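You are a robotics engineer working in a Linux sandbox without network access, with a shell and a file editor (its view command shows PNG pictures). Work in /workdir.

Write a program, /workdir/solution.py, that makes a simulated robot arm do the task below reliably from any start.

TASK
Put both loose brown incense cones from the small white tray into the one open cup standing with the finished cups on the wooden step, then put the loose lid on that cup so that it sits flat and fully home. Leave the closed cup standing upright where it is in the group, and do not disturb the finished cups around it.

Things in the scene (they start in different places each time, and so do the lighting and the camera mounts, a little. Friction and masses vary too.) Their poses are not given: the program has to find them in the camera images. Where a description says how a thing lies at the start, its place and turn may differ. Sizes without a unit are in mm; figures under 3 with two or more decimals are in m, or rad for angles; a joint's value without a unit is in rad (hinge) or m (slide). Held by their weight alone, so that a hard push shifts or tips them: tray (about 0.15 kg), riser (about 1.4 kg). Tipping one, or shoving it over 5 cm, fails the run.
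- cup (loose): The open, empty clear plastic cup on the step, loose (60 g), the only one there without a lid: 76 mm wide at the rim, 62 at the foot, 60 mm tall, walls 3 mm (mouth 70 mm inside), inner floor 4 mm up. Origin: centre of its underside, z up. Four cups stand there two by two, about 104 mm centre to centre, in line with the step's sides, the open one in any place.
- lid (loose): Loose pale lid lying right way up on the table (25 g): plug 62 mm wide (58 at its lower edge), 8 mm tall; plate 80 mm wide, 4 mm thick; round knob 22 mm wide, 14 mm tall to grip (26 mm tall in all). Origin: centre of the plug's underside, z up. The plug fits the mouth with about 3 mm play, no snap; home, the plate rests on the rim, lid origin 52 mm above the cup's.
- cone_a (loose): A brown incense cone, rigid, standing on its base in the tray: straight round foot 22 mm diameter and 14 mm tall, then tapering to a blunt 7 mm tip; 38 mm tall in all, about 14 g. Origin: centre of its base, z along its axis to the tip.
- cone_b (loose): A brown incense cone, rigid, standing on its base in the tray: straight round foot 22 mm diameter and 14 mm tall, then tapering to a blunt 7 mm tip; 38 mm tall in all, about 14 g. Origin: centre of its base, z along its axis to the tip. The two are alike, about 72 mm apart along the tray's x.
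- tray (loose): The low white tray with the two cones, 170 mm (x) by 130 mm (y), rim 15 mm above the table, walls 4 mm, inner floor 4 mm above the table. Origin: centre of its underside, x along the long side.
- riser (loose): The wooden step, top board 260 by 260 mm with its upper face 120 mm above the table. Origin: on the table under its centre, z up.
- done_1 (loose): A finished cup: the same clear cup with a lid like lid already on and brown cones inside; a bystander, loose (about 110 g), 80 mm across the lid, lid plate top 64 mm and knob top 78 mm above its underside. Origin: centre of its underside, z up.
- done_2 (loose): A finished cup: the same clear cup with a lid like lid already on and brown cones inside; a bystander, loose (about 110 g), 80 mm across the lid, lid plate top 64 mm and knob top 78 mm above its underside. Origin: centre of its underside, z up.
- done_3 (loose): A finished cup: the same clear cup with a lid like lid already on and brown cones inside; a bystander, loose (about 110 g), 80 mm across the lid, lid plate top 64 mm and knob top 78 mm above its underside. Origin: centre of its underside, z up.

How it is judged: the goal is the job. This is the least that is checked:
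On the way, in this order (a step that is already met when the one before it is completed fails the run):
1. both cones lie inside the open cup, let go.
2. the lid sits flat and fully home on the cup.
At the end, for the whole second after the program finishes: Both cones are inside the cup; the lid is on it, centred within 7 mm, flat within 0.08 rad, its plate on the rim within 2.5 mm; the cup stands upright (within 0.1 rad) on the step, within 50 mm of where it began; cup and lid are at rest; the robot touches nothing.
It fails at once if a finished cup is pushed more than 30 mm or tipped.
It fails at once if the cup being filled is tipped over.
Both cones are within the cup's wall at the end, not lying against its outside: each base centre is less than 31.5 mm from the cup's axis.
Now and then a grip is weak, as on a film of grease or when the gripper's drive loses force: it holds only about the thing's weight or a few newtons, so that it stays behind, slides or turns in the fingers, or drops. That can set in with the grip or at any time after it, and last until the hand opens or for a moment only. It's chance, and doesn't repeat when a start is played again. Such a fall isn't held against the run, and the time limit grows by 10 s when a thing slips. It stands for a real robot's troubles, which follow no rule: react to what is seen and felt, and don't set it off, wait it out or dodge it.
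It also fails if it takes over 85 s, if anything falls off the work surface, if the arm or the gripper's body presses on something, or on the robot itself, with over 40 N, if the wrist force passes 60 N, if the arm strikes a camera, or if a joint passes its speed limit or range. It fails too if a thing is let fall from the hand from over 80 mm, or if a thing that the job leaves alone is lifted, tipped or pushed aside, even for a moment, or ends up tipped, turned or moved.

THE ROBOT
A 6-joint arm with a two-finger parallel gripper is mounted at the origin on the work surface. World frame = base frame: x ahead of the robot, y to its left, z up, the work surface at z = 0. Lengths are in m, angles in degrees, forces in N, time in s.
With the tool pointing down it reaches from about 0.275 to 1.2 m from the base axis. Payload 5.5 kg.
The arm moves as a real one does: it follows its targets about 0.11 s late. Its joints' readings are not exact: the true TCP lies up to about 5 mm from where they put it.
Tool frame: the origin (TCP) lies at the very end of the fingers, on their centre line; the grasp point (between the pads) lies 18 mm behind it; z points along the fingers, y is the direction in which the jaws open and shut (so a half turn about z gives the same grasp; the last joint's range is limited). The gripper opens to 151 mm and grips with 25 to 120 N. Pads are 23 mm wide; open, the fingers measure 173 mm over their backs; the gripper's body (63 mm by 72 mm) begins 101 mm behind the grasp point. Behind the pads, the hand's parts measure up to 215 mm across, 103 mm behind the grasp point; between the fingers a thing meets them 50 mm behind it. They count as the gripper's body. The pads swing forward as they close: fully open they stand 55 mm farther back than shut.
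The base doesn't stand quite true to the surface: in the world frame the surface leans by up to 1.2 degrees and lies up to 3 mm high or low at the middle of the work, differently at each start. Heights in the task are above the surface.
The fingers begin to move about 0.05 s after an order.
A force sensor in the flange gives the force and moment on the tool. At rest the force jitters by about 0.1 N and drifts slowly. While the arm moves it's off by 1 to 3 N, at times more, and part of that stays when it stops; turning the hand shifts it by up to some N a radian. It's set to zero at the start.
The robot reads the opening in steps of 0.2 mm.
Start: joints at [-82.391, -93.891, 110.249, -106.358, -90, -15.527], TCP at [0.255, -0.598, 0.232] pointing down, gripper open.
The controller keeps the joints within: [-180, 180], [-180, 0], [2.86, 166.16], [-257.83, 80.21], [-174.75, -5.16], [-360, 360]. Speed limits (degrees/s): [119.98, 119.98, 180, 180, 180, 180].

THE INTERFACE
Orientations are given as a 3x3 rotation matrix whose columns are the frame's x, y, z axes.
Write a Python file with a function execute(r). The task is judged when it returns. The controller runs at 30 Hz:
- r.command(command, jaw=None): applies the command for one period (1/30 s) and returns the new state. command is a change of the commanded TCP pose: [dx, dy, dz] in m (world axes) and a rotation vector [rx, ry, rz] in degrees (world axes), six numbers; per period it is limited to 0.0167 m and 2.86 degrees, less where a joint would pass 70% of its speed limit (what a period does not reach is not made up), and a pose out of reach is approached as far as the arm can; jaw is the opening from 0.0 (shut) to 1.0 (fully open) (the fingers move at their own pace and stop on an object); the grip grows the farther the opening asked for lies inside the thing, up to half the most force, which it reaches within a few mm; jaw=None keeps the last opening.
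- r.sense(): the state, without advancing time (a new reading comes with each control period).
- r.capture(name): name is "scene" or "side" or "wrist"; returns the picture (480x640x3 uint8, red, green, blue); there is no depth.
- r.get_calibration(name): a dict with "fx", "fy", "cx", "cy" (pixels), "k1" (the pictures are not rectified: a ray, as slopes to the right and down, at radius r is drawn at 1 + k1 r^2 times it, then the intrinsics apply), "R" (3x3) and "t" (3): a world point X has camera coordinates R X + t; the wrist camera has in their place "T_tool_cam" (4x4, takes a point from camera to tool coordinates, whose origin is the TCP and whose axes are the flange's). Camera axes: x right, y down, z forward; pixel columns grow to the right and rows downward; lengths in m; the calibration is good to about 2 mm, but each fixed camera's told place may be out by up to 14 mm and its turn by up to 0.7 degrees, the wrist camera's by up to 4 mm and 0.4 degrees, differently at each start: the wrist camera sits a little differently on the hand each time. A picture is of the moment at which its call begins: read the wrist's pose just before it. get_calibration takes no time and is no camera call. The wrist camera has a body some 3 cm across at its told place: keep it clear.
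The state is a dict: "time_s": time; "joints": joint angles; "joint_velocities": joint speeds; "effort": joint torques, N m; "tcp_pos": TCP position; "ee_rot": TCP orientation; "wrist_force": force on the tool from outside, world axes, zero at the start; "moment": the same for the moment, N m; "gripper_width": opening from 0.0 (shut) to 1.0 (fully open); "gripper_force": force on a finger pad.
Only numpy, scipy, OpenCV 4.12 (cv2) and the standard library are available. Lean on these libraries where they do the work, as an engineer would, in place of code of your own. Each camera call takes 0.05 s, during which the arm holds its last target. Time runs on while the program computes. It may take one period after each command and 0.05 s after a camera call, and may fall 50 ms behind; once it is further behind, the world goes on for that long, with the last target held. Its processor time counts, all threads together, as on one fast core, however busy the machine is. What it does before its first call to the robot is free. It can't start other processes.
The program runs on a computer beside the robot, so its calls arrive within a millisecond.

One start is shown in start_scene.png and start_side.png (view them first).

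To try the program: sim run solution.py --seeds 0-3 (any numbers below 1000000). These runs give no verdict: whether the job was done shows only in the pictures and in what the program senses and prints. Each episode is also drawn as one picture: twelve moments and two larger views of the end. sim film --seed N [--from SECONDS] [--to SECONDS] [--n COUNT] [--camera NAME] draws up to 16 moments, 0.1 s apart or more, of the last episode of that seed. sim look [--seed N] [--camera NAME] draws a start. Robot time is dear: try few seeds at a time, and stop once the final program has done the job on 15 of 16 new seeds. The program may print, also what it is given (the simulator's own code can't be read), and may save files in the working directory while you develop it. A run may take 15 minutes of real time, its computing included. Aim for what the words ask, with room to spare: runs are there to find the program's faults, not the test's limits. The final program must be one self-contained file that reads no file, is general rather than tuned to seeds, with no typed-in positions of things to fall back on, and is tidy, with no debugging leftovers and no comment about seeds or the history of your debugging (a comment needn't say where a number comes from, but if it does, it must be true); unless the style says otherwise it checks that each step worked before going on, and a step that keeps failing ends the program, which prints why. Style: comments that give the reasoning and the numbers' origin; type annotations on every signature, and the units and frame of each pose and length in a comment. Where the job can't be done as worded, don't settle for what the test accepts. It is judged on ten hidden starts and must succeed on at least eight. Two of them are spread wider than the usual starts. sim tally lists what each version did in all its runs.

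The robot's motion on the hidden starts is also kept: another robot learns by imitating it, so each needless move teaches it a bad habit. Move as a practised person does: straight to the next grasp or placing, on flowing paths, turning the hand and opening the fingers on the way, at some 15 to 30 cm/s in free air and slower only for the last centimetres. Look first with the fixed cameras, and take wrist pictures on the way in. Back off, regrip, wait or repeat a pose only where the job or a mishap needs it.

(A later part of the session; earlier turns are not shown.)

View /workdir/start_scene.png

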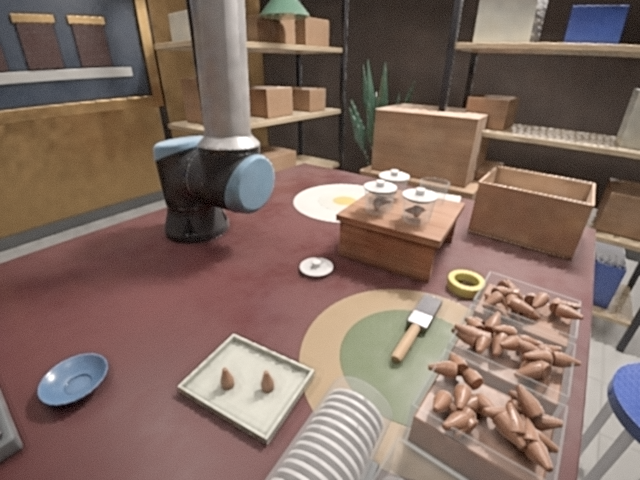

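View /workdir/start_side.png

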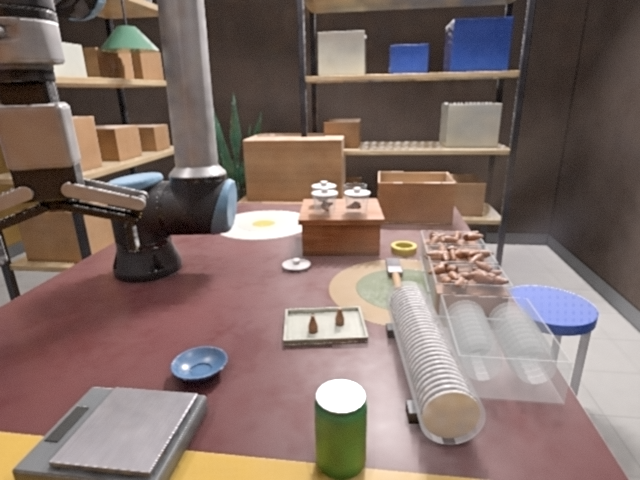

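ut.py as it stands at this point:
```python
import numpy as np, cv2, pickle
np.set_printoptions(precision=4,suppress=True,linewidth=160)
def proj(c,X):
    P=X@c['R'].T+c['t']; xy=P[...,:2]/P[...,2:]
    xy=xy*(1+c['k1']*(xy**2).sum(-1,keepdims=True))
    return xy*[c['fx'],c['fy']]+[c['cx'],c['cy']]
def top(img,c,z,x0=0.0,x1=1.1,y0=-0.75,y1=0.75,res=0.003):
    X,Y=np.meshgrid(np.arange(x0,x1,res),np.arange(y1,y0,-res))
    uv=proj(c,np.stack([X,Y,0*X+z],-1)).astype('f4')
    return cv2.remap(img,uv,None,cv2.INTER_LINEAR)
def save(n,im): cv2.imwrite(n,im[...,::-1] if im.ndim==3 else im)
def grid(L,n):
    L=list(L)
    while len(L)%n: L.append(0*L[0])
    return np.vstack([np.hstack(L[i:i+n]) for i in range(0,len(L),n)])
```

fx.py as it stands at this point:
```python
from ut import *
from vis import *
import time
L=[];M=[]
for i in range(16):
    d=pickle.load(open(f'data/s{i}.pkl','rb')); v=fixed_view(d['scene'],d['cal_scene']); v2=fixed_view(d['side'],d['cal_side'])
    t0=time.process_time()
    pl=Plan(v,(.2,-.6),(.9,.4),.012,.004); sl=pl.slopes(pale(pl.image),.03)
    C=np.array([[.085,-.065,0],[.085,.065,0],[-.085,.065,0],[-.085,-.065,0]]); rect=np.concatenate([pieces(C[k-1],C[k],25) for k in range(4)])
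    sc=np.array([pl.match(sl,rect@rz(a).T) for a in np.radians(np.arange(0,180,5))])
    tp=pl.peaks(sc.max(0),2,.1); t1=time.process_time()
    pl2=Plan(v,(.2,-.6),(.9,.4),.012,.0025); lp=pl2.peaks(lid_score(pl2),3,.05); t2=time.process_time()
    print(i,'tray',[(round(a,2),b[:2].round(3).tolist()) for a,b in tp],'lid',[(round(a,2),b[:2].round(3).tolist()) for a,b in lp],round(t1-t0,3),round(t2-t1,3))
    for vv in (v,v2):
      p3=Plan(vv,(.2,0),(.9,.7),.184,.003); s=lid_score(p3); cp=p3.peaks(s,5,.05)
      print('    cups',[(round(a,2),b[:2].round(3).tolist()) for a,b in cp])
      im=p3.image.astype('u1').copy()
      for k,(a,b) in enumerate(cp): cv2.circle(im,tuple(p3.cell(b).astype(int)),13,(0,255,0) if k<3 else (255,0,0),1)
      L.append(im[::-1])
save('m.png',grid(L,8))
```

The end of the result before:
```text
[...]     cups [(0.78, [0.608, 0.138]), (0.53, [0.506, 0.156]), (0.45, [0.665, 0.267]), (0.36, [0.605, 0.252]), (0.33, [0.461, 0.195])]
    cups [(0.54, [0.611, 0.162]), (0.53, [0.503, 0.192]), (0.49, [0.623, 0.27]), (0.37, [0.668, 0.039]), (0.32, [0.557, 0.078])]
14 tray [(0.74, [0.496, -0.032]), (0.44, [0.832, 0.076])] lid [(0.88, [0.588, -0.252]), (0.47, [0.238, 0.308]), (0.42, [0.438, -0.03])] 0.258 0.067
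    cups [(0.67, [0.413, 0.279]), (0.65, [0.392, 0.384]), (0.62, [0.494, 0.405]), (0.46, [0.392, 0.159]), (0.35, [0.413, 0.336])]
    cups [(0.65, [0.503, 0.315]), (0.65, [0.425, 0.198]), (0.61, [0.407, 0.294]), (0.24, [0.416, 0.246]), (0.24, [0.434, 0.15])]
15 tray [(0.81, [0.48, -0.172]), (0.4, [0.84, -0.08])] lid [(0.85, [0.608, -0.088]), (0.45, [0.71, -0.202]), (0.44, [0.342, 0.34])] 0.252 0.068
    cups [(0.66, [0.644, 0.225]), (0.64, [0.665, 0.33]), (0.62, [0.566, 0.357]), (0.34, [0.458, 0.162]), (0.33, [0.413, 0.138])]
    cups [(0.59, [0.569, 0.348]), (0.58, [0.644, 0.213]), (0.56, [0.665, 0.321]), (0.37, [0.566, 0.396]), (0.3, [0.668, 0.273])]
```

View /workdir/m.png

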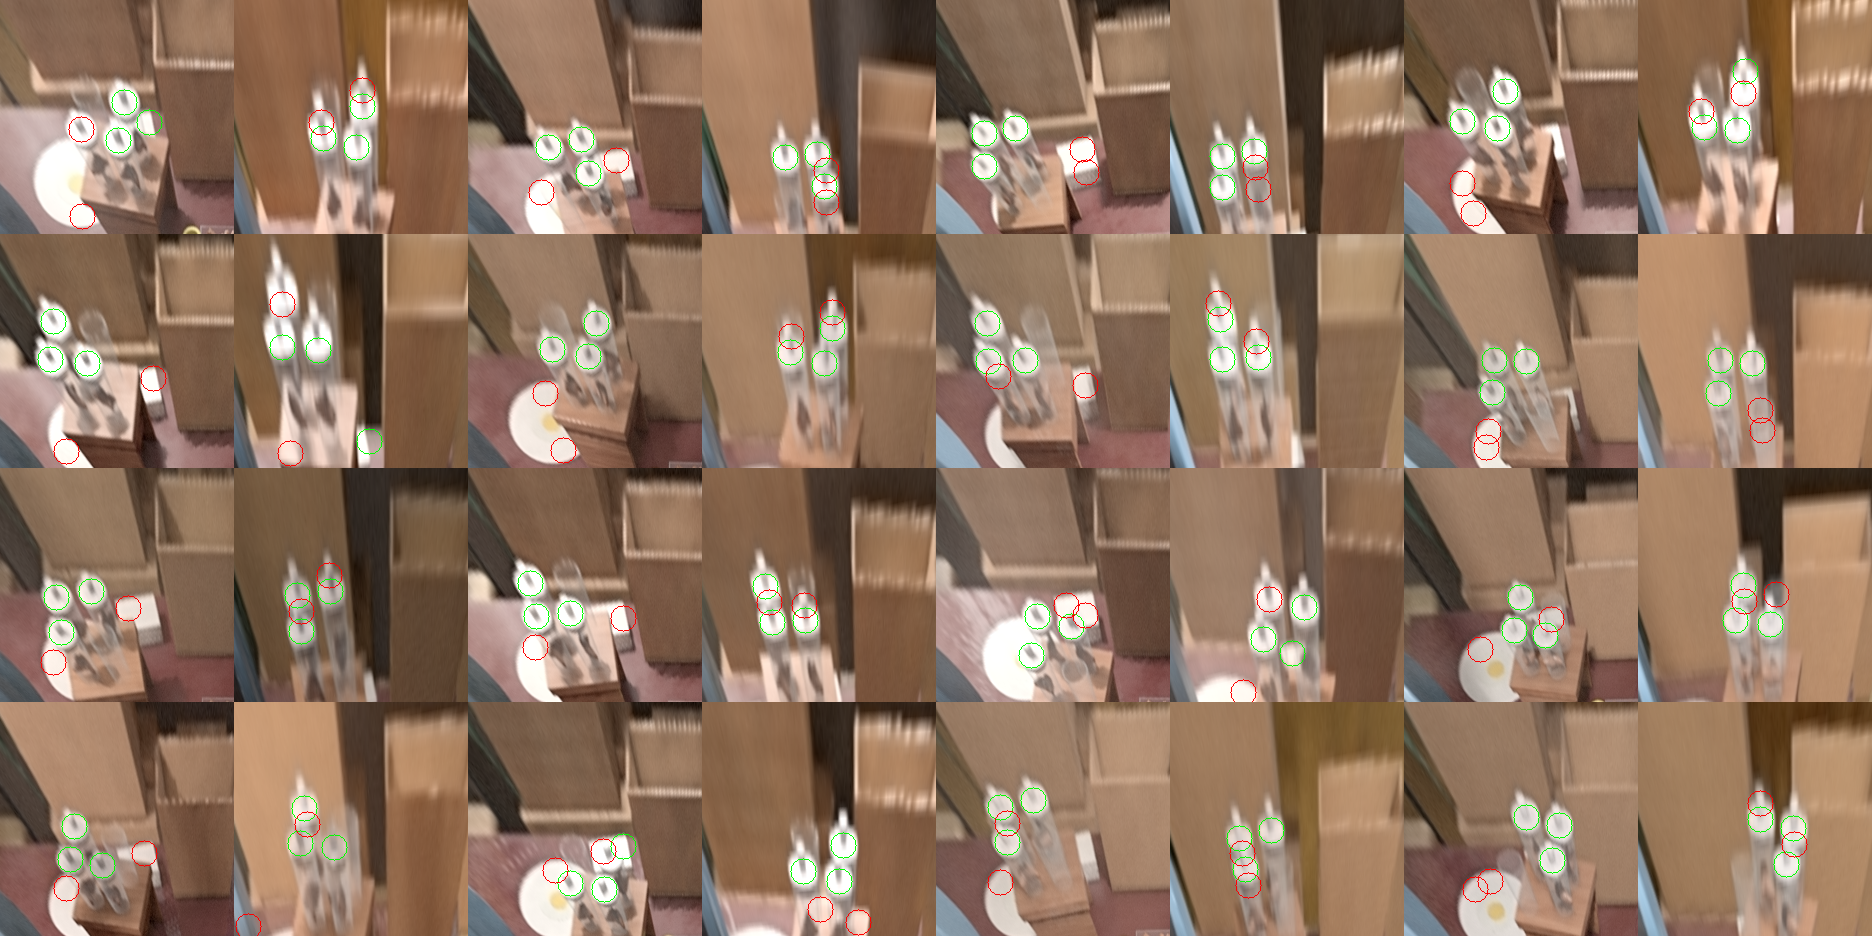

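```bash
cd /workdir; python3 -c "
from ut import *
o,log=pickle.load(open('data/p1.pkl','rb'))
L=[]
for k,(x,y) in ((4,(180,60)),(6,(10,60)),(7,(80,60)),(5,(320,0))):
    im=o[k][3][y:y+220,x:x+300]; f=np.log(im.astype('f4')+10)
    ch=[(f[...,0]-f[...,1])*400+30,(f[...,1]-f[...,2])*500+60,(f[...,0]-f[...,2])*300,(f[...,2]-4)*200]
    L+=[im]+[np.dstack([np.clip(c,0,255).astype('u1')]*3) for c in ch]
save('m.png',cv2.resize(grid(L,5),None,fx=1.3,fy=1.3,interpolation=cv2.INTER_CUBIC))
"
```

View /workdir/m.png

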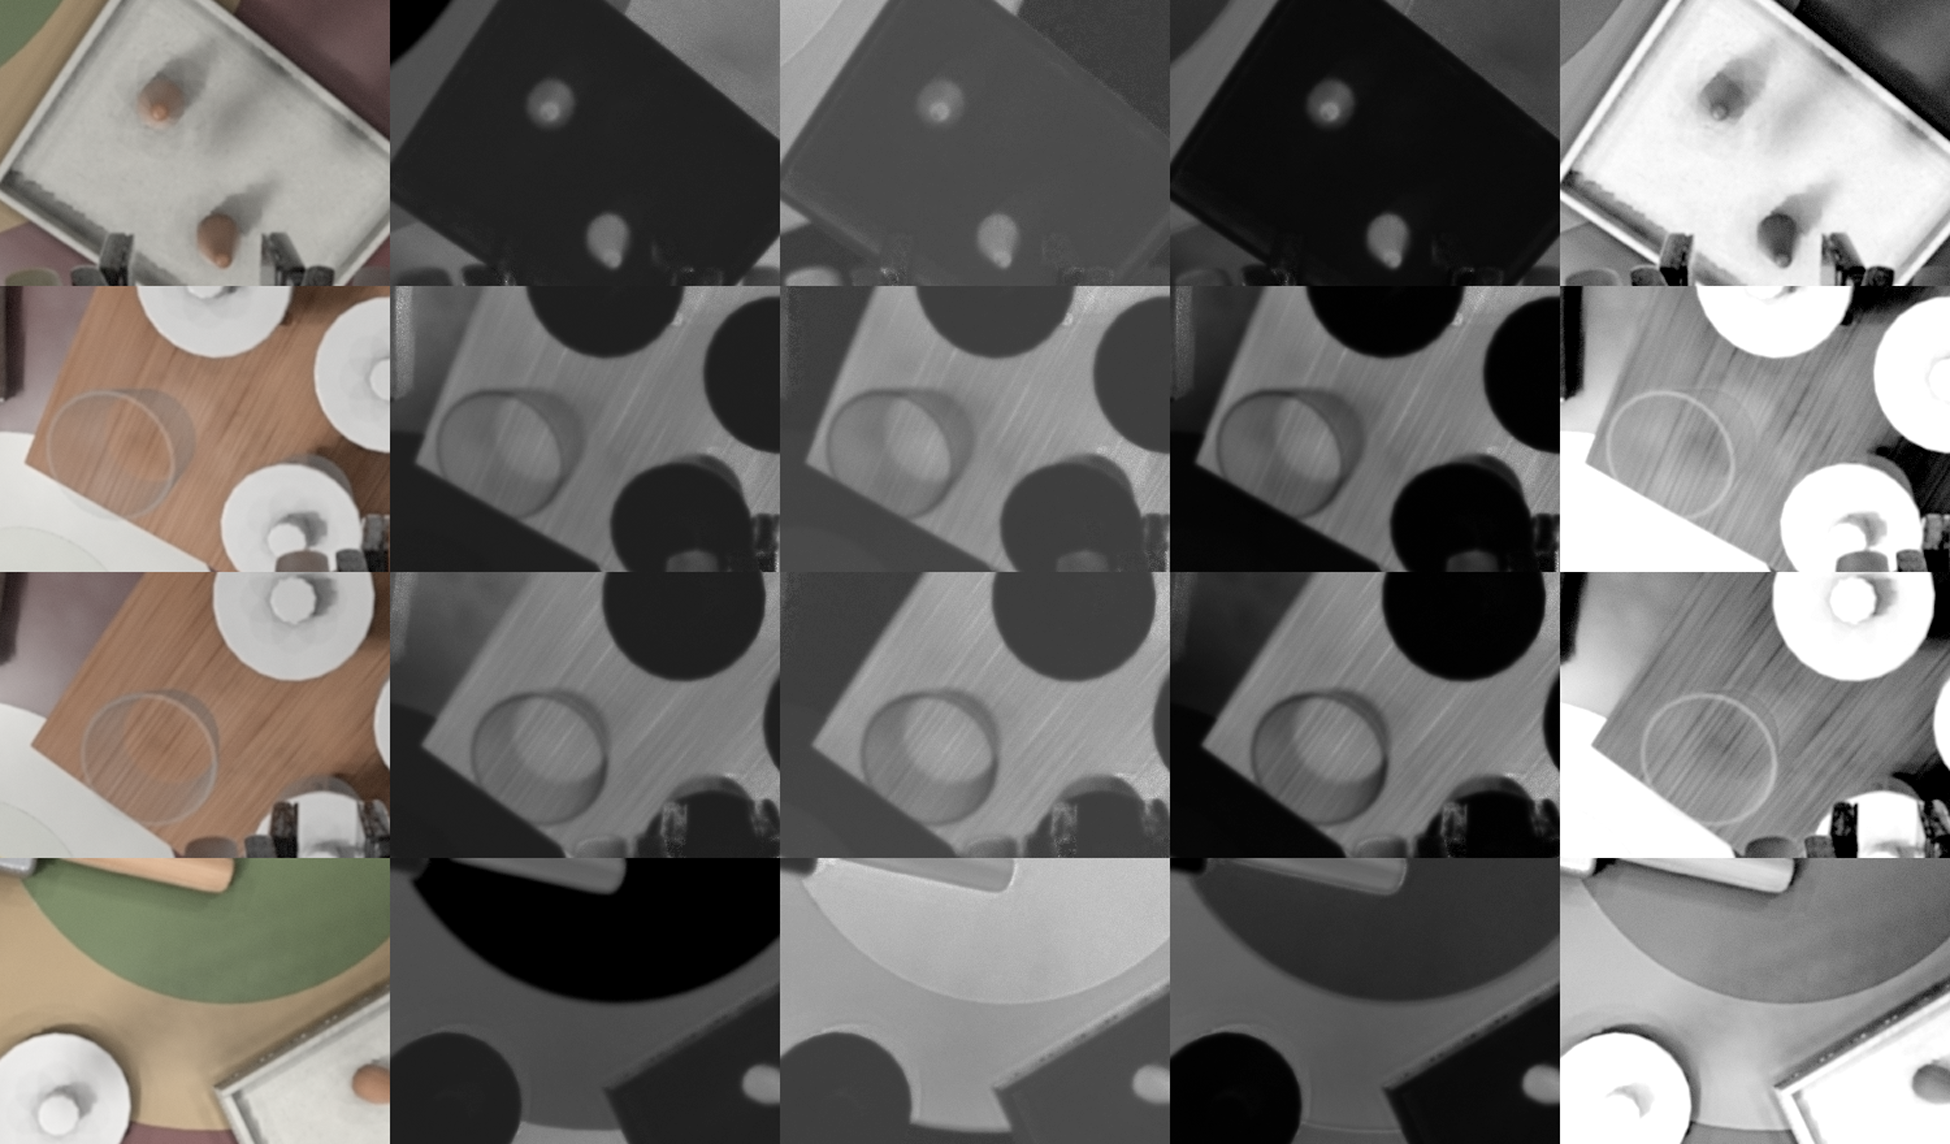

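```bash
cd /workdir; cat > solution.py <<'E'
"""Put two incense cones into the open cup on the step, then close it with the loose lid."""
from __future__ import annotations

from dataclasses import dataclass
from itertools import permutations
from typing import Any, Callable, Sequence

import cv2
import numpy as np
from scipy.optimize import least_squares
from scipy.spatial.transform import Rotation

cv2.setNumThreads(1)
Array = np.ndarray
UP = np.array([0.0, 0.0, 1.0])

CONE_PROFILE = ((0.011, 0.0), (0.011, 0.014), (0.0035, 0.038))
CONE_WIDTH = 0.022
TRAY_SIZE = (0.170, 0.130)
TRAY_FLOOR = 0.004
LID_RADIUS = 0.040
LID_TOP = 0.012
CUP_RADII = (0.038, 0.035)
RIM_HEIGHT = 0.180
CUP_PITCH = 0.104
JAW_SPAN = 0.151
PERIOD = 1 / 30

HAND_EDGES = (
    ((9.0, -75.5, -55.0), (-9.0, -75.5, -55.0), 10),
    ((11.5, -82.9, -56.2), (11.5, -76.1, -56.2), 6),
    ((11.5, -84.2, -87.2), (11.5, -84.1, -61.7), 6),
    ((13.5, -53.3, -105.2), (13.5, -13.5, -118.4), 14),
    ((13.5, -8.3, -123.4), (10.5, -8.3, -123.4), 3),
)


class Failure(Exception):
    pass


@dataclass
class View:
    image: Array
    lens: dict[str, Any]
    rot: Array
    pos: Array
    hand: Array | None = None

    def project(self, points: Array) -> Array:
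        local = (points - self.pos) @ self.rot
        slope = local[..., :2] / np.maximum(local[..., 2:], 1e-3)
        r2 = np.minimum(slope[..., :1] ** 2 + slope[..., 1:] ** 2, 2.5)
        lens = self.lens
        return slope * (1 + lens["k1"] * r2) * (lens["fx"], lens["fy"]) + (lens["cx"], lens["cy"])

    def shows(self, pixels: Array) -> Array:
        u, v = pixels[..., 0], pixels[..., 1]
        seen = (u > 3) & (u < 636) & (v > 3) & (v < 476)
        if self.hand is not None:
            seen &= sample(self.hand, pixels) == 0
        return seen


def sample(image: Array, pixels: Array) -> Array:
    grid = pixels.astype(np.float32).reshape(len(pixels), -1, 2)
    values = cv2.remap(image, grid, None, cv2.INTER_LINEAR, borderMode=cv2.BORDER_REPLICATE)
    return values.reshape(pixels.shape[:-1] + image.shape[2:])


def paleness(rgb: Array) -> Array:
    return np.log(np.minimum(np.minimum(rgb[..., 0], rgb[..., 1]), rgb[..., 2]) + 60)


def brightness(rgb: Array) -> Array:
    return np.log(np.maximum(np.maximum(rgb[..., 0], rgb[..., 1]), rgb[..., 2]) + 60)


def warmth(rgb: Array) -> Array:
    return np.log((rgb[..., 0] + 10) / (rgb[..., 2] + 10))


def turn(angle: float) -> Array:
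    return Rotation.from_rotvec(angle * UP).as_matrix()


def pieces(points: Array) -> Array:
    return np.stack([points[:-1], points[1:]], axis=1)


def circle(radius: float, count: int = 48) -> Array:
    angle = np.linspace(0, 2 * np.pi, count + 1)
    return radius * np.stack([np.cos(angle), np.sin(angle), 0 * angle], axis=1)


def polygon(corners: Array, spacing: float) -> Array:
    closed = np.vstack([corners, corners[:1]])
    along = arc_length(closed)
    return pieces(resample(closed, along, np.linspace(0, along[-1], round(along[-1] / spacing) + 1)))


def arc_length(points: Array) -> Array:
    return np.append(0, np.cumsum(np.linalg.norm(np.diff(points, axis=0), axis=1)))


def resample(points: Array, along: Array, at: Array) -> Array:
    return np.stack([np.interp(at, along, column) for column in points.T], axis=1)


LID_OUTLINE = pieces(circle(LID_RADIUS))
RIM_OUTSIDE = pieces(circle(CUP_RADII[0]))
RIM_INSIDE = pieces(circle(CUP_RADII[1])[::-1])
RIM_OUTLINE = np.concatenate([RIM_OUTSIDE, RIM_INSIDE])
STANDING_CONE = np.concatenate([circle(r, 20)[1:] + h * UP for r, h in CONE_PROFILE])


def silhouette(view: View, body: Array, place: Array) -> Array:
    hull = cv2.convexHull(view.project(body + place).astype(np.float32), clockwise=True, returnPoints=False)
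    return polygon(body[hull[:, 0]], 0.0025)


class Plan:
    def __init__(self, view: View, centre: Array, half: float | tuple[float, float], cell: float) -> None:
        self.cell = cell
        count = np.rint(np.broadcast_to(half, 2) / cell).astype(int)
        x, y = np.meshgrid(*(np.arange(-n, n + 1) * cell for n in count))
        self.points = centre + np.dstack([x, y, 0 * x])
        pixels = view.project(self.points)
        self.rgb = sample(view.image, pixels).astype(np.float32)
        self.seen = view.shows(pixels)

    def slopes(self, channel: Array, soft: float) -> list[Array]:
        smooth = cv2.GaussianBlur(channel, (0, 0), 0.7)
        gx, gy = cv2.Sobel(smooth, -1, 1, 0, scale=1 / 8), cv2.Sobel(smooth, -1, 0, 1, scale=1 / 8)
        scale = self.seen / (cv2.magnitude(gx, gy) + np.float32(soft))
        return [gx * scale, gy * scale]

    def match(self, slopes: list[Array], outline: Array) -> Array:
        cells = np.rint(outline.mean(axis=1)[:, :2] / self.cell).astype(int)
        along = (outline[:, 1] - outline[:, 0])[:, :2]
        left = along[:, ::-1] * (-1, 1) / np.linalg.norm(along, axis=1, keepdims=True)
        half = np.abs(cells).max()
        kernel = np.zeros((2 * half + 1, 2 * half + 1, 2), np.float32)
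        np.add.at(kernel, (cells[:, 1] + half, cells[:, 0] + half), left / len(left))
        return sum(cv2.filter2D(slopes[i], -1, kernel[..., i], borderType=cv2.BORDER_CONSTANT) for i in (0, 1))

    def disc(self, radius: float) -> Array:
        return cv2.getStructuringElement(cv2.MORPH_ELLIPSE, (2 * round(radius / self.cell) + 1,) * 2)

    def mean(self, channel: Array, radius: float) -> Array:
        disc = self.disc(radius).astype(np.float32)
        return cv2.filter2D(channel, -1, disc / disc.sum())

    def tint(self, radius: float) -> Array:
        colour = (brightness(self.rgb) - paleness(self.rgb)) * self.seen
        return np.maximum(self.mean(colour, radius) - 0.08, 0)

    def shifted(self, score: Array, offset: Array) -> Array:
        move = np.c_[np.eye(2), -np.rint(offset[:2] / self.cell)]
        return cv2.warpAffine(score, move, score.shape[::-1], flags=cv2.INTER_NEAREST)

    def distance(self, point: Array) -> Array:
        return np.hypot(self.points[..., 0] - point[0], self.points[..., 1] - point[1])

    def best(self, score: Array) -> tuple[float, Array]:
        index = np.unravel_index(np.argmax(score), score.shape)
        return float(score[index]), self.points[index].copy()

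    def peaks(self, score: Array, count: int, apart: float) -> list[tuple[float, Array]]:
        found = []
        for _ in range(count):
            found.append(self.best(score))
            score = np.where(self.distance(found[-1][1]) < apart, -np.inf, score)
        return found


def lid_score(plan: Plan) -> Array:
    return plan.match(plan.slopes(paleness(plan.rgb), 0.025), LID_OUTLINE) - 2.5 * plan.tint(0.03)


def rim_score(plan: Plan) -> Array:
    slopes = plan.slopes(paleness(plan.rgb), 0.008)
    return np.minimum(plan.match(slopes, RIM_OUTSIDE), plan.match(slopes, RIM_INSIDE))


def group_scores(plan: Plan, slack: float) -> tuple[Array, Array]:
    lids = cv2.dilate(np.maximum(lid_score(plan), 0), plan.disc(slack))
    corners = circle(CUP_PITCH / np.sqrt(2), 48)[:-1]
    at_corner = np.array([plan.shifted(lids, corner) for corner in corners])
    return sum(np.roll(at_corner, 12 * k, axis=0) for k in (1, 2, 3)) - 0.5 * at_corner, corners


def find_edges(view: View, channel: Callable[[Array], Array], outline: Array, reach: float) -> tuple[Array, Array, Array]:
    ends = view.project(outline)
    middle, along = ends.mean(axis=1), ends[:, 1] - ends[:, 0]
    along /= np.linalg.norm(along, axis=1, keepdims=True) + 1e-9
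    left = along[:, ::-1] * (1, -1)
    steps = np.arange(-reach - 1, reach + 1.01, 0.5)
    lines = middle[:, None] + steps[:, None] * left[:, None]
    profile = channel(np.mean([sample(view.image, lines + k * along[:, None]) for k in (-1.5, 0, 1.5)], axis=0))
    rise, offset = profile[:, 3:] - profile[:, :-3], (steps[3:] + steps[:-3]) / 2
    peak = 1 + np.argmax((rise * (1 - 0.4 * (offset / reach) ** 2))[:, 1:-1], axis=1)
    before, top, after = (rise[np.arange(len(peak)), peak + k] for k in (-1, 0, 1))
    shift = offset[peak] + 0.5 * np.clip(0.5 * (after - before) / np.maximum(2 * top - before - after, 1e-6), -1, 1)
    edges = middle + shift[:, None] * left
    return edges, left, (top > 0.015) & view.shows(edges)


def calibrate_wrist(image: Array, lens: dict[str, Any]) -> tuple[Array, Array]:
    told = lens["T_tool_cam"]
    half = np.concatenate([pieces(np.linspace(a, b, n + 1)) for a, b, n in HAND_EDGES]) / 1000
    outline = np.concatenate([half, half[:, ::-1] * (1, -1, 1)])
    spread = np.repeat([0.0025, 0.004], 3)

    def mounted(error: Array) -> View:
        return View(image, lens, Rotation.from_rotvec(error[3:]).as_matrix() @ told[:3, :3], told[:3, 3] + error[:3])

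    def misfit(error: Array) -> Array:
        gaps = ((mounted(error).project(outline.mean(axis=1)) - edges) * left).sum(axis=1)
        return np.append(gaps[good] * 3 / reach, error / spread)

    error = np.zeros(6)
    for reach in (20, 10, 4, 2):
        edges, left, good = find_edges(mounted(error), brightness, outline, reach)
        error = least_squares(misfit, error, loss="cauchy", x_scale=spread, ftol=1e-3).x
    print('hand', (error*1000).round(1), (np.abs(misfit(error)[:-6])<1.5).sum()/len(outline))
    return mounted(error).rot, mounted(error).pos


class Track:
    def __init__(self, place: Array, height_doubt: float = 0.008) -> None:
        self.place = np.array(place, float)
        self.height, self.height_doubt = place[2], height_doubt
        self.marks: list[tuple[View, Array, Array, Array]] = []

    def add(self, view: View, channel: Callable[[Array], Array], outline: Array, start: Array,
            reaches: Sequence[float], need: float) -> bool:
        def misfit(guess: Array, marks: list[tuple[View, Array, Array, Array]]) -> Array:
            gaps = [(((seen.project(points + guess[:3]) - edges) * left).sum(axis=1) + guess[3]) * 0.6 ** age
                    for age, (seen, points, edges, left) in enumerate(marks[::-1])]
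            return np.concatenate(gaps + [[(guess[2] - self.height) / self.height_doubt, guess[3]]])

        def solve(guess: Array, marks: list[tuple[View, Array, Array, Array]], scale: float) -> Array:
            return least_squares(misfit, guess, args=(marks,), loss="cauchy", f_scale=scale,
                                 x_scale=[1e-3, 1e-3, 3e-3, 1], ftol=1e-3, max_nfev=12).x

        guess = np.append(start, 0)
        for reach in reaches:
            edges, left, good = find_edges(view, channel, outline + guess[:3], reach)
            if good.mean() < need:
                print('   few edges', good.mean())
                return False
            mark = (view, outline.mean(axis=1)[good], edges[good], left[good])
            guess = solve(guess, [mark], reach / 3)
        share = (np.abs(misfit(guess, [mark])[:-2]) < 1.2).sum() / len(outline)
        one = guess
        if share < need:
            print('   poor fit', share)
            return False
        self.marks = self.marks[-3:] + [mark]
        guess = solve(guess, self.marks, 1.0)
        self.place = guess[:3]
        print('   fit %.2f' % share, (one*[1e3,1e3,1e3,1]).round(1), (guess*[1e3,1e3,1e3,1]).round(1))
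        return True


def survey(scene: View, side: View) -> tuple[list[Array], Array, Array]:
    table = np.array([0.55, -0.1, LID_TOP])
    plan = Plan(scene, table, (0.35, 0.5), 0.005)
    slopes, tint = plan.slopes(paleness(plan.rgb), 0.025), plan.tint(0.055)
    rim = polygon(np.array([[1, -1, 0], [1, 1, 0], [-1, 1, 0], [-1, -1, 0]]) * (*TRAY_SIZE, 0) / 2, 0.006)
    (score, tray), angle = max(((plan.best(plan.match(slopes, rim @ turn(a).T) - 3 * tint), a)
                                for a in np.linspace(0, np.pi, 24, endpoint=False)), key=lambda item: item[0][0])
    plan = Plan(scene, np.append(tray[:2], 0.016), 0.1, 0.002)
    inside = (np.abs(((plan.points - tray) @ turn(angle))[..., :2]) < np.divide(TRAY_SIZE, 2) - 0.018).all(axis=2)
    found = plan.peaks(plan.mean(warmth(plan.rgb), 0.011) * inside, 2, 0.045)
    cones = [np.append(place[:2], TRAY_FLOOR) for _, place in found]

    plan = Plan(scene, table, (0.35, 0.5), 0.003)
    lscore, lid = plan.best(lid_score(plan))

    lids = np.array([0.55, 0.3, RIM_HEIGHT + 0.004])
    plan = Plan(scene, lids, 0.35, 0.005)
    near, corners = group_scores(plan, 0.008)
    far, _ = group_scores(Plan(side, lids, 0.35, 0.005), 0.008)
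    both = near + [cv2.dilate(layer, np.ones((37, 19), np.uint8)) for layer in far]
    corner = int(np.argmax(both.max(axis=(1, 2))))
    gscore, centre = plan.best(both[corner])
    cup = np.append((centre + corners[corner])[:2], RIM_HEIGHT)
    other = np.roll(both.max(axis=(1, 2)), -corner)[6:-5].max()
    print('survey tray %.2f cones %.2f %.2f lid %.2f group %.2f/%.2f' % (score, found[0][0], found[1][0], lscore, gscore, other), np.round(cones,3).tolist(), lid.round(3), cup.round(3))
    return cones, lid, cup


def smoothstep(x: Array) -> Array:
    x = np.clip(x, 0, 1)
    return x * x * (3 - 2 * x)


def rounded(points: Sequence[Array], cut: Sequence[float]) -> Array:
    path = [points[0]]
    u = np.linspace(0, 1, 16)[:, None]
    for i in range(1, len(points) - 1):
        ends = []
        for j in (i - 1, i + 1):
            leg = points[j] - points[i]
            share = 1.0 if j in (0, len(points) - 1) else 0.5
            ends.append(points[i] + leg * min(share, cut[i - 1] / (np.linalg.norm(leg) + 1e-9)))
        path.extend((1 - u) ** 2 * ends[0] + 2 * u * (1 - u) * points[i] + u ** 2 * ends[1])
    return np.array(path + [points[-1]])


CRUISE, ACCEL = 0.28, 0.9


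def schedule(path: Array, speed: float, last: float) -> Array:
    along = arc_length(path[:, :3])
    at = np.linspace(0, along[-1], max(int(along[-1] / 0.002), 4) + 1)
    points, step = resample(path, along, at), max(at[1], 1e-6)
    bend = np.linalg.norm(np.gradient(np.gradient(points[:, :3], step, axis=0), step, axis=0), axis=1)
    twist = np.abs(np.gradient(points[:, 3], step))
    limit = np.minimum.reduce([np.sqrt(1.2 / (bend + 1e-6)), 1.2 / (twist + 1e-6),
                               np.minimum(CRUISE, last + 3.5 * (at[-1] - at))])
    limit[0], limit[-1] = speed, min(last, 0.02)
    gain = 2 * ACCEL * at
    square = np.minimum(np.minimum.accumulate(limit ** 2 - gain) + gain,
                        np.minimum.accumulate((limit ** 2 + gain)[::-1])[::-1] - gain)
    pace = np.sqrt(np.maximum(square, 1e-6))
    times = np.append(0, np.cumsum(2 * step / (pace[1:] + pace[:-1])))
    return resample(points, times, np.linspace(0, times[-1], int(times[-1] / PERIOD) + 2))[1:]


def heading(yaw: float) -> Array:
    return np.array([np.cos(yaw), np.sin(yaw), 0.0])


def bearing(point: Array) -> float:
    return float(np.arctan2(point[1], point[0]))


class Arm:
    def __init__(self, robot: Any) -> None:
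        self.robot = robot
        self.state = robot.sense()
        self.target = np.append(self.state["tcp_pos"], bearing(self.state["ee_rot"][:, 0]))
        self.lens = robot.get_calibration("wrist")
        self.cam_rot, self.cam_pos = calibrate_wrist(robot.capture("wrist"), self.lens)

    @property
    def tcp(self) -> Array:
        return self.state["tcp_pos"]

    @property
    def width(self) -> float:
        return self.state["gripper_width"] * JAW_SPAN

    def step(self, pose: Array, opening: float | None = None) -> None:
        change = pose - self.target
        change /= max(1.0, np.linalg.norm(change[:3]) / 0.014, abs(change[3]) / 0.045)
        self.state = self.robot.command([*change[:3], 0, 0, np.degrees(change[3])],
                                        None if opening is None else opening / JAW_SPAN)
        self.target = self.target + change

    def wait(self, periods: int, opening: float | None = None) -> None:
        for _ in range(periods):
            self.step(self.target, opening)

    def fixed_view(self, name: str) -> View:
        lens = self.robot.get_calibration(name)
        return View(self.robot.capture(name), lens, lens["R"].T, -lens["R"].T @ lens["t"])

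    def wrist_view(self, lid: bool = False) -> View:
        self.state = self.robot.sense()
        image = self.robot.capture("wrist")
        local = View(image, self.lens, self.cam_rot, self.cam_pos)
        half = self.width / 2
        hand = np.zeros(image.shape[:2], np.uint8)
        finger = np.array([[0.014, half - 0.002, 0], [0.014, half + 0.013, 0], [0.016, half + 0.020, -0.036],
                           [0.026, half + 0.039, -0.050], [0.026, 0.038, -0.165], [0.016, 0.006, -0.165],
                           [-0.014, half - 0.002, 0]])
        parts = [finger, finger * (1, -1, 1), np.array([[0.02, y, z] for y in (-0.04, 0.04) for z in (-0.13, -0.18)])]
        if lid:
            parts.append(circle(LID_RADIUS + 0.005) + 0.003 * UP)
        for part in parts:
            cv2.fillConvexPoly(hand, cv2.convexHull(local.project(part).astype(np.int32)), 255)
        rot = self.state["ee_rot"]
        return View(image, self.lens, rot @ self.cam_rot, self.tcp + rot @ self.cam_pos, hand)

    def travel(self, path: Array, yaw: float, last: float = 0.04, looks: Sequence[tuple[float, Callable[[], Array | None]]] = (),
               watch: Callable[[], None] | None = None) -> None:
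        along = arc_length(path)
        at = np.linspace(0, along[-1], 200)
        yaws = self.target[3] + (yaw - self.target[3]) * smoothstep((at - 0.03) / max(along[-1] - 0.09, 0.01))
        yaws[-1] = yaw
        ahead = schedule(np.c_[resample(path, along, at), yaws], 0.0, last)
        pending = list(looks)
        while len(ahead):
            before = self.target
            self.step(ahead[0])
            ahead = ahead[1:]
            if watch:
                watch()
            rest = np.vstack([self.target, ahead])
            along = arc_length(rest[:, :3])
            if pending and along[-1] < pending[0][0]:
                goal = pending.pop(0)[1]()
                if goal is not None and len(ahead):
                    span = max(along[-1] - 0.06, 0.6 * along[-1])
                    rest[:, :3] += smoothstep(along / span)[:, None] * (goal - rest[-1, :3])
                    ahead = schedule(rest, np.linalg.norm((self.target - before)[:3]) / PERIOD, last)


class Job:
    def __init__(self, robot: Any) -> None:
        self.arm = Arm(robot)
        cones, lid, cup = survey(self.arm.fixed_view("scene"), self.arm.fixed_view("side"))
        self.cones = [Track(place) for place in sorted(cones, key=lambda p: np.linalg.norm(p - self.arm.tcp))]
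        self.lid, self.cup = Track(lid), Track(cup)

    def route(self, goal: Array, hang: float = 0.0) -> Array:
        start = self.arm.target[:3]
        safe = self.cup.place[2] + 0.06 + hang
        offset = (goal - start) * (1, 1, 0)
        length = np.linalg.norm(offset)
        way = offset / max(length, 1e-6)
        def at(p: Array, z: float) -> Array:
            return np.append(p[:2], z)
        if goal[2] > 0.1:
            run = min(0.22, max(length - 0.10, 0.3 * length))
            points = [start, start + 0.07 * UP, at(goal - way * run, safe), at(goal, safe), goal]
            return rounded(points, (0.06, 0.1, 0.045))
        if start[2] > 0.1 and np.linalg.norm((start - self.cup.place)[:2]) < 0.1:
            run = min(0.22, max(length - 0.10, 0.3 * length))
            points = [start, at(start, safe), at(start + way * run, safe), goal + 0.10 * UP, goal]
            return rounded(points, (0.045, 0.1, 0.07))
        return rounded([start, goal + 0.10 * UP, goal], (0.07,))

    def see_cones(self, cones: list[Track]) -> None:
        view = self.arm.wrist_view()
        if not any(cone.marks for cone in cones):
            middle = np.mean([cone.place for cone in cones], axis=0) + 0.012 * UP
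            plan = Plan(view, middle, 0.12, 0.002)
            warm = warmth(plan.rgb) * plan.seen
            score = plan.mean(warm, 0.009) - 2 * plan.mean(np.abs(warm), 0.028) 
            found = [place - 0.012 * UP for value, place in plan.peaks(score, 3, 0.04) if value > 0.06]
            print('  blobs', [round(v,2) for v,_ in plan.peaks(score, 4, 0.04)])
            if len(found) < len(cones):
                return
            def cost(places: Sequence[Array]) -> float:
                moves = np.array([place - cone.place for place, cone in zip(places, cones)])
                return float(np.linalg.norm(moves.mean(axis=0)) + 2 * np.linalg.norm(moves - moves.mean(axis=0)))
            for cone, place in zip(cones, min(permutations(found, len(cones)), key=cost)):
                cone.place = place
        for cone in cones:
            cone.add(view, warmth, silhouette(view, STANDING_CONE, cone.place), cone.place, (8, 3), 0.6)

    def see_lid(self) -> None:
        view = self.arm.wrist_view()
        plan = Plan(view, self.lid.place, 0.11, 0.002)
        score, place = plan.best(lid_score(plan))
        print('  lid %.2f' % score)
        if score > 0.3:
            self.lid.add(view, paleness, LID_OUTLINE, place, (6, 2), 0.4)

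    def see_cup(self, lid: bool = False) -> None:
        view = self.arm.wrist_view(lid)
        if self.cup.marks:
            plan = Plan(view, self.cup.place, 0.06, 0.001)
            score, place = plan.best(rim_score(plan))
        else:
            plan = Plan(view, self.cup.place, 0.16, 0.0015)
            score, place = plan.best(rim_score(plan))
            print('  rims', [round(v,2) for v,_ in plan.peaks(rim_score(plan), 3, 0.03)])
        print('  rim %.2f' % score)
        if score > 0.15:
            self.cup.add(view, paleness, RIM_OUTLINE, place, (2.5, 2), 0.3)

    def grip(self) -> None:
        self.arm.wait(10, 0.0)
        print('gripped', round(self.arm.width*1000,1), self.arm.state['gripper_force'], self.arm.state['time_s'])

    def run(self) -> None:
        arm = self.arm
        leaving = []
        def leave_look() -> None:
            self.see_cup()
        for index, side in enumerate((1, -1)):
            cone = self.cones[index]
            yaw = bearing(cone.place)
            def grasp() -> Array:
                return cone.place + 0.0045 * UP - side * 0.0065 * heading(yaw)
            def look() -> Array:
                self.see_cones(self.cones[index:])
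                return grasp()
            path = self.route(grasp())
            L = arc_length(path)[-1]
            def opener() -> None:
                arm.wait(1, 0.046)
            if index == 0: opener()
            arm.travel(path, yaw, looks=([(L - 0.11, leave_look), (L - 0.11, opener)] if index else []) + [(0.19, look), (0.11, look), (0.045, look)])
            self.grip()
            cyaw = bearing(self.cup.place)
            def drop() -> Array:
                return self.cup.place - 0.022 * UP + side * 0.006 * heading(cyaw)
            def look2() -> Array:
                self.see_cup()
                return drop()
            arm.travel(self.route(drop(), 0.005), cyaw, looks=[(0.19, look2), (0.12, look2), (0.06, look2)])
            arm.wait(3)
            print('release', round(arm.width*1000,1), arm.state['time_s'])
            arm.wait(5, 0.026)
        def knob() -> Array:
            return self.lid.place + 0.0025 * UP
        def look3() -> Array:
            self.see_lid()
            return knob()
        path = self.route(knob())
        L = arc_length(path)[-1]
        arm.travel(path, bearing(self.lid.place), looks=[(L - 0.11, leave_look), (L - 0.11, opener), (0.19, look3), (0.11, look3), (0.045, look3)])
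        self.grip()
        def seat() -> Array:
            return self.cup.place + (0.0065 + 0.004) * UP
        def look4() -> Array:
            self.see_cup(True)
            return seat()
        arm.travel(self.route(seat(), 0.015), cyaw, last=0.02, looks=[(0.16, look4)])
        base = arm.state['wrist_force'][2]
        for _ in range(24):
            arm.step(arm.target - [0, 0, 0.0005, 0])
            f = arm.state['wrist_force'][2] - base
            print('  seat', round((arm.tcp[2] - self.cup.place[2]) * 1000, 1), round(f, 1), end=';')
            if f > 3:
                break
        arm.step(np.append(arm.tcp, arm.target[3]))
        arm.wait(6, 0.04)
        arm.travel(np.array([arm.target[:3], arm.target[:3] + 0.08 * UP]), cyaw, last=0.2)
        arm.wait(3)
        self.lid = Track(self.cup.place + 0.004 * UP)
        self.see_lid()


def execute(r: Any) -> None:
    try:
        Job(r).run()
    except Failure as failure:
        print("Stopped:", failure)
E
cat > dev.py <<'E'
import sys, pickle, time, os, numpy as np
sys.path.insert(0,'/workdir')
import solution
np.set_printoptions(suppress=True)
class Rec:
    def __init__(s,r): s.r=r; s.pics=[]; s.log=[]
    def command(s,c,jaw=None):
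        st=s.r.command(c,jaw); s.log.append((np.array(c),jaw,st)); return st
    def sense(s): return s.r.sense()
    def get_calibration(s,n): return s.r.get_calibration(n)
    def capture(s,n):
        st=s.r.sense(); im=s.r.capture(n); s.pics.append((n,st,im,s.r.get_calibration(n))); return im
def run(R):
    try: solution.execute(R)
    finally:
        os.makedirs('/workdir/runs',exist_ok=True)
        k=len(os.listdir('/workdir/runs')); print('rec',k)
        pickle.dump((R.pics,R.log),open(f'/workdir/runs/r{k}.pkl','wb'))
def execute(r): run(Rec(r))
E
python3 -c "
import solution as S,pickle,time,numpy as np
np.set_printoptions(suppress=True)
for i in range(16):
    d=pickle.load(open(f'data/s{i}.pkl','rb'))
    V=[S.View(d[n],d['cal_'+n],d['cal_'+n]['R'].T,-d['cal_'+n]['R'].T@d['cal_'+n]['t']) for n in('scene','side')]
    t=time.process_time();S.calibrate_wrist(d['wrist'],d['cal_wrist']);t1=time.process_time();S.survey(*V);print(round(t1-t,3),round(time.process_time()-t1,3))
"
```

```text
hand [ 2.2 -1.7  2.3 -4.2 -3.4 -2.2] 0.8974358974358975
survey tray 0.58 cones 0.26 0.23 lid 0.74 group 3.66/2.90 [[0.493, -0.162, 0.004], [0.567, -0.158, 0.004]] [0.535 0.029 0.012] [0.473 0.419 0.18 ]
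0.054 0.381
hand [ 1.4  2.9  1.8 -0.7 -3.8  1.5] 0.9743589743589743
survey tray 0.64 cones 0.30 0.28 lid 0.90 group 4.29/3.44 [[0.542, -0.144, 0.004], [0.602, -0.126, 0.004]] [ 0.595 -0.379  0.012] [0.473 0.156 0.18 ]
0.049 0.292
hand [-1.1  0.1  2.8 -0.2  0.6  0.1] 0.9358974358974359
survey tray 0.76 cones 0.33 0.32 lid 0.92 group 4.52/3.28 [[0.537, -0.114, 0.004], [0.607, -0.12, 0.004]] [ 0.601 -0.319  0.012] [0.437 0.203 0.18 ]
0.047 0.272
hand [ 2.   0.3  0.9  6.2  1.3 -2.6] 0.8846153846153846
survey tray 0.84 cones 0.36 0.36 lid 0.86 group 3.86/2.87 [[0.451, -0.393, 0.004], [0.395, -0.375, 0.004]] [0.535 0.05  0.012] [0.385 0.433 0.18 ]
0.05 0.297
hand [-2.6 -0.8 -0.7  1.6 -4.2 -4.6] 0.9230769230769231
survey tray 0.74 cones 0.31 0.29 lid 0.81 group 3.59/2.90 [[0.421, -0.159, 0.004], [0.483, -0.143, 0.004]] [0.655 0.026 0.012] [0.462 0.427 0.18 ]
0.047 0.275
hand [-1.4  0.3 -1.7 -2.2 -0.1  4.1] 0.9487179487179487
survey tray 0.69 cones 0.30 0.29 lid 0.85 group 4.21/3.16 [[0.429, -0.151, 0.004], [0.481, -0.121, 0.004]] [0.49  0.026 0.012] [0.492 0.468 0.18 ]
0.034 0.25
hand [-1.1  2.1  1.5  2.9  5.8  5.2] 0.9358974358974359
survey tray 0.72 cones 0.31 0.31 lid 0.89 group 3.79/2.92 [[0.513, -0.066, 0.004], [0.441, -0.066, 0.004]] [ 0.373 -0.283  0.012] [0.457 0.427 0.18 ]
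0.044 0.253
hand [ 1.   1.8  2.2  4.8 -3.7 -5.6] 0.8717948717948718
survey tray 0.79 cones 0.31 0.30 lid 0.90 group 4.16/2.78 [[0.574, 0.042, 0.004], [0.538, 0.004, 0.004]] [ 0.448 -0.211  0.012] [0.56  0.212 0.18 ]
0.055 0.291
hand [-0.3 -0.9  3.9 -1.  -2.1  2.9] 0.8974358974358975
survey tray 0.70 cones 0.27 0.26 lid 0.86 group 4.25/2.85 [[0.526, -0.167, 0.004], [0.586, -0.185, 0.004]] [0.448 0.014 0.012] [0.494 0.233 0.18 ]
0.033 0.263
hand [  0.8  -1.1   2.4   2.2 -10.   -0.5] 0.9230769230769231
survey tray 0.69 cones 0.36 0.35 lid 0.75 group 4.21/3.50 [[0.508, -0.33, 0.004], [0.564, -0.346, 0.004]] [0.613 0.005 0.012] [0.497 0.362 0.18 ]
0.052 0.32
hand [ 2.1  2.5 -0.7 -2.  -1.8  1.2] 0.9230769230769231
survey tray 0.53 cones 0.23 0.22 lid 0.89 group 3.51/3.13 [[0.492, -0.119, 0.004], [0.55, -0.159, 0.004]] [ 0.571 -0.307  0.012] [0.59  0.132 0.18 ]
0.047 0.325
hand [-1.2 -0.2  3.4 -2.9 -3.7 -4.1] 0.9230769230769231
survey tray 0.82 cones 0.33 0.33 lid 0.88 group 4.20/3.62 [[0.561, -0.223, 0.004], [0.537, -0.267, 0.004]] [ 0.664 -0.058  0.012] [0.637 0.312 0.18 ]
0.05 0.265
hand [ 2.3 -0.3  0.3  4.1  0.3 -0.6] 0.9743589743589743
survey tray 0.74 cones 0.34 0.33 lid 0.88 group 3.87/3.01 [[0.49, -0.336, 0.004], [0.538, -0.356, 0.004]] [ 0.559 -0.058  0.012] [0.528 0.31  0.18 ]
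0.042 0.255
hand [-0.3 -0.9  3.3  7.2 -3.  -1. ] 0.8974358974358975
survey tray 0.78 cones 0.27 0.26 lid 0.91 group 3.69/3.24 [[0.562, -0.121, 0.004], [0.508, -0.113, 0.004]] [ 0.445 -0.394  0.012] [0.528 0.264 0.18 ]
0.045 0.296
hand [ 1.  -0.7  1.9  0.3  0.4  0.1] 0.8974358974358975
survey tray 0.71 cones 0.31 0.30 lid 0.89 group 4.25/2.86 [[0.487, -0.01, 0.004], [0.511, -0.066, 0.004]] [ 0.589 -0.253  0.012] [0.509 0.308 0.18 ]
0.04 0.3
hand [-1.7  3.4  3.1 -1.3  4.5 -2.2] 0.8589743589743589
survey tray 0.81 cones 0.32 0.31 lid 0.85 group 4.24/3.14 [[0.464, -0.196, 0.004], [0.508, -0.156, 0.004]] [ 0.61  -0.088  0.012] [0.537 0.267 0.18 ]
0.072 0.316
```

```bash
cd /workdir; cat > t1.py <<'E'
import solution as S,pickle,time,numpy as np
np.set_printoptions(suppress=True)
d=pickle.load(open('data/s0.pkl','rb')); o,log=pickle.load(open('data/p1.pkl','rb'))
class R:
    k=None
    def sense(s): return d['state'] if s.k is None else o[s.k][2]
    def capture(s,n): return d[n] if s.k is None else o[s.k][3]
    def get_calibration(s,n): return d['cal_'+n]
r=R(); j=S.Job(r)
for ks,f in (((1,2,3,4),lambda:j.see_cones(j.cones)),((2,3,5),j.see_lid),((6,7,8,9,10),j.see_cup)):
  for k in ks:
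    r.k=k; t=time.process_time(); f(); print(k,'ms',round((time.process_time()-t)*1e3))
E
python3 t1.py
```

```text
hand [ 2.2 -1.7  2.3 -4.2 -3.4 -2.2] 0.8974358974358975
survey tray 0.58 cones 0.26 0.23 lid 0.74 group 3.66/2.90 [[0.493, -0.162, 0.004], [0.567, -0.158, 0.004]] [0.535 0.029 0.012] [0.473 0.419 0.18 ]
  blobs [0.16, 0.15, 0.0, 0.0]
   fit 0.98 [ 505.1 -173.4    4.2    1.7] [ 505.1 -173.4    4.2    1.7]
   fit 1.00 [ 575.2 -167.5    4.     1.8] [ 575.2 -167.5    4.     1.8]
1 ms 43
   fit 0.98 [ 505.7 -173.2    2.8    1.3] [ 505.4 -173.     2.     1.4]
   fit 0.92 [ 576.1 -167.7    2.6    1.6] [ 575.8 -167.3    2.3    1.5]
2 ms 38
   fit 0.98 [ 505.8 -173.6    2.7    1.2] [ 505.7 -173.4    2.8    1.3]
   fit 1.00 [ 576.3 -167.4    2.4    1.2] [ 576.1 -167.3    1.5    1.2]
3 ms 31
   fit 0.96 [ 505.9 -173.2    2.8    1.5] [ 505.5 -173.2    1.9    1.4]
   fit 0.95 [ 576.5 -167.1    1.7    1.1] [ 576.3 -167.1    0.3    1.1]
4 ms 34
  lid 0.89
   fit 1.00 [547.2  15.3   7.6  -1.6] [547.4  13.6  10.   -1.3]
2 ms 23
  lid 0.88
   fit 1.00 [547.6  13.3   9.6  -1.3] [547.8  12.2  11.6  -1. ]
3 ms 23
  lid 0.83
   fit 0.90 [550.2  11.8  17.2  -0.3] [548.9  11.2  13.   -1. ]
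5 ms 31
  rims [0.42, 0.11, 0.1]
  rim 0.42
   fit 0.79 [482.4 362.5 185.2   0.2] [482.3 362.6 185.1   0.2]
6 ms 52
  rim 0.44
   fit 0.73 [483.  362.6 185.8   0.1] [482.7 362.7 185.1   0.1]
7 ms 25
  rim 0.44
   fit 0.56 [483.2 362.6 185.9   0.2] [483.  362.6 185.5   0.1]
8 ms 27
  rim 0.42
   fit 0.54 [483.2 362.7 185.8   0.1] [483.  362.7 185.4   0.1]
9 ms 27
  rim 0.37
   fit 0.47 [483.2 362.9 186.1   0.2] [483.2 362.8 186.1   0.2]
10 ms 27
```

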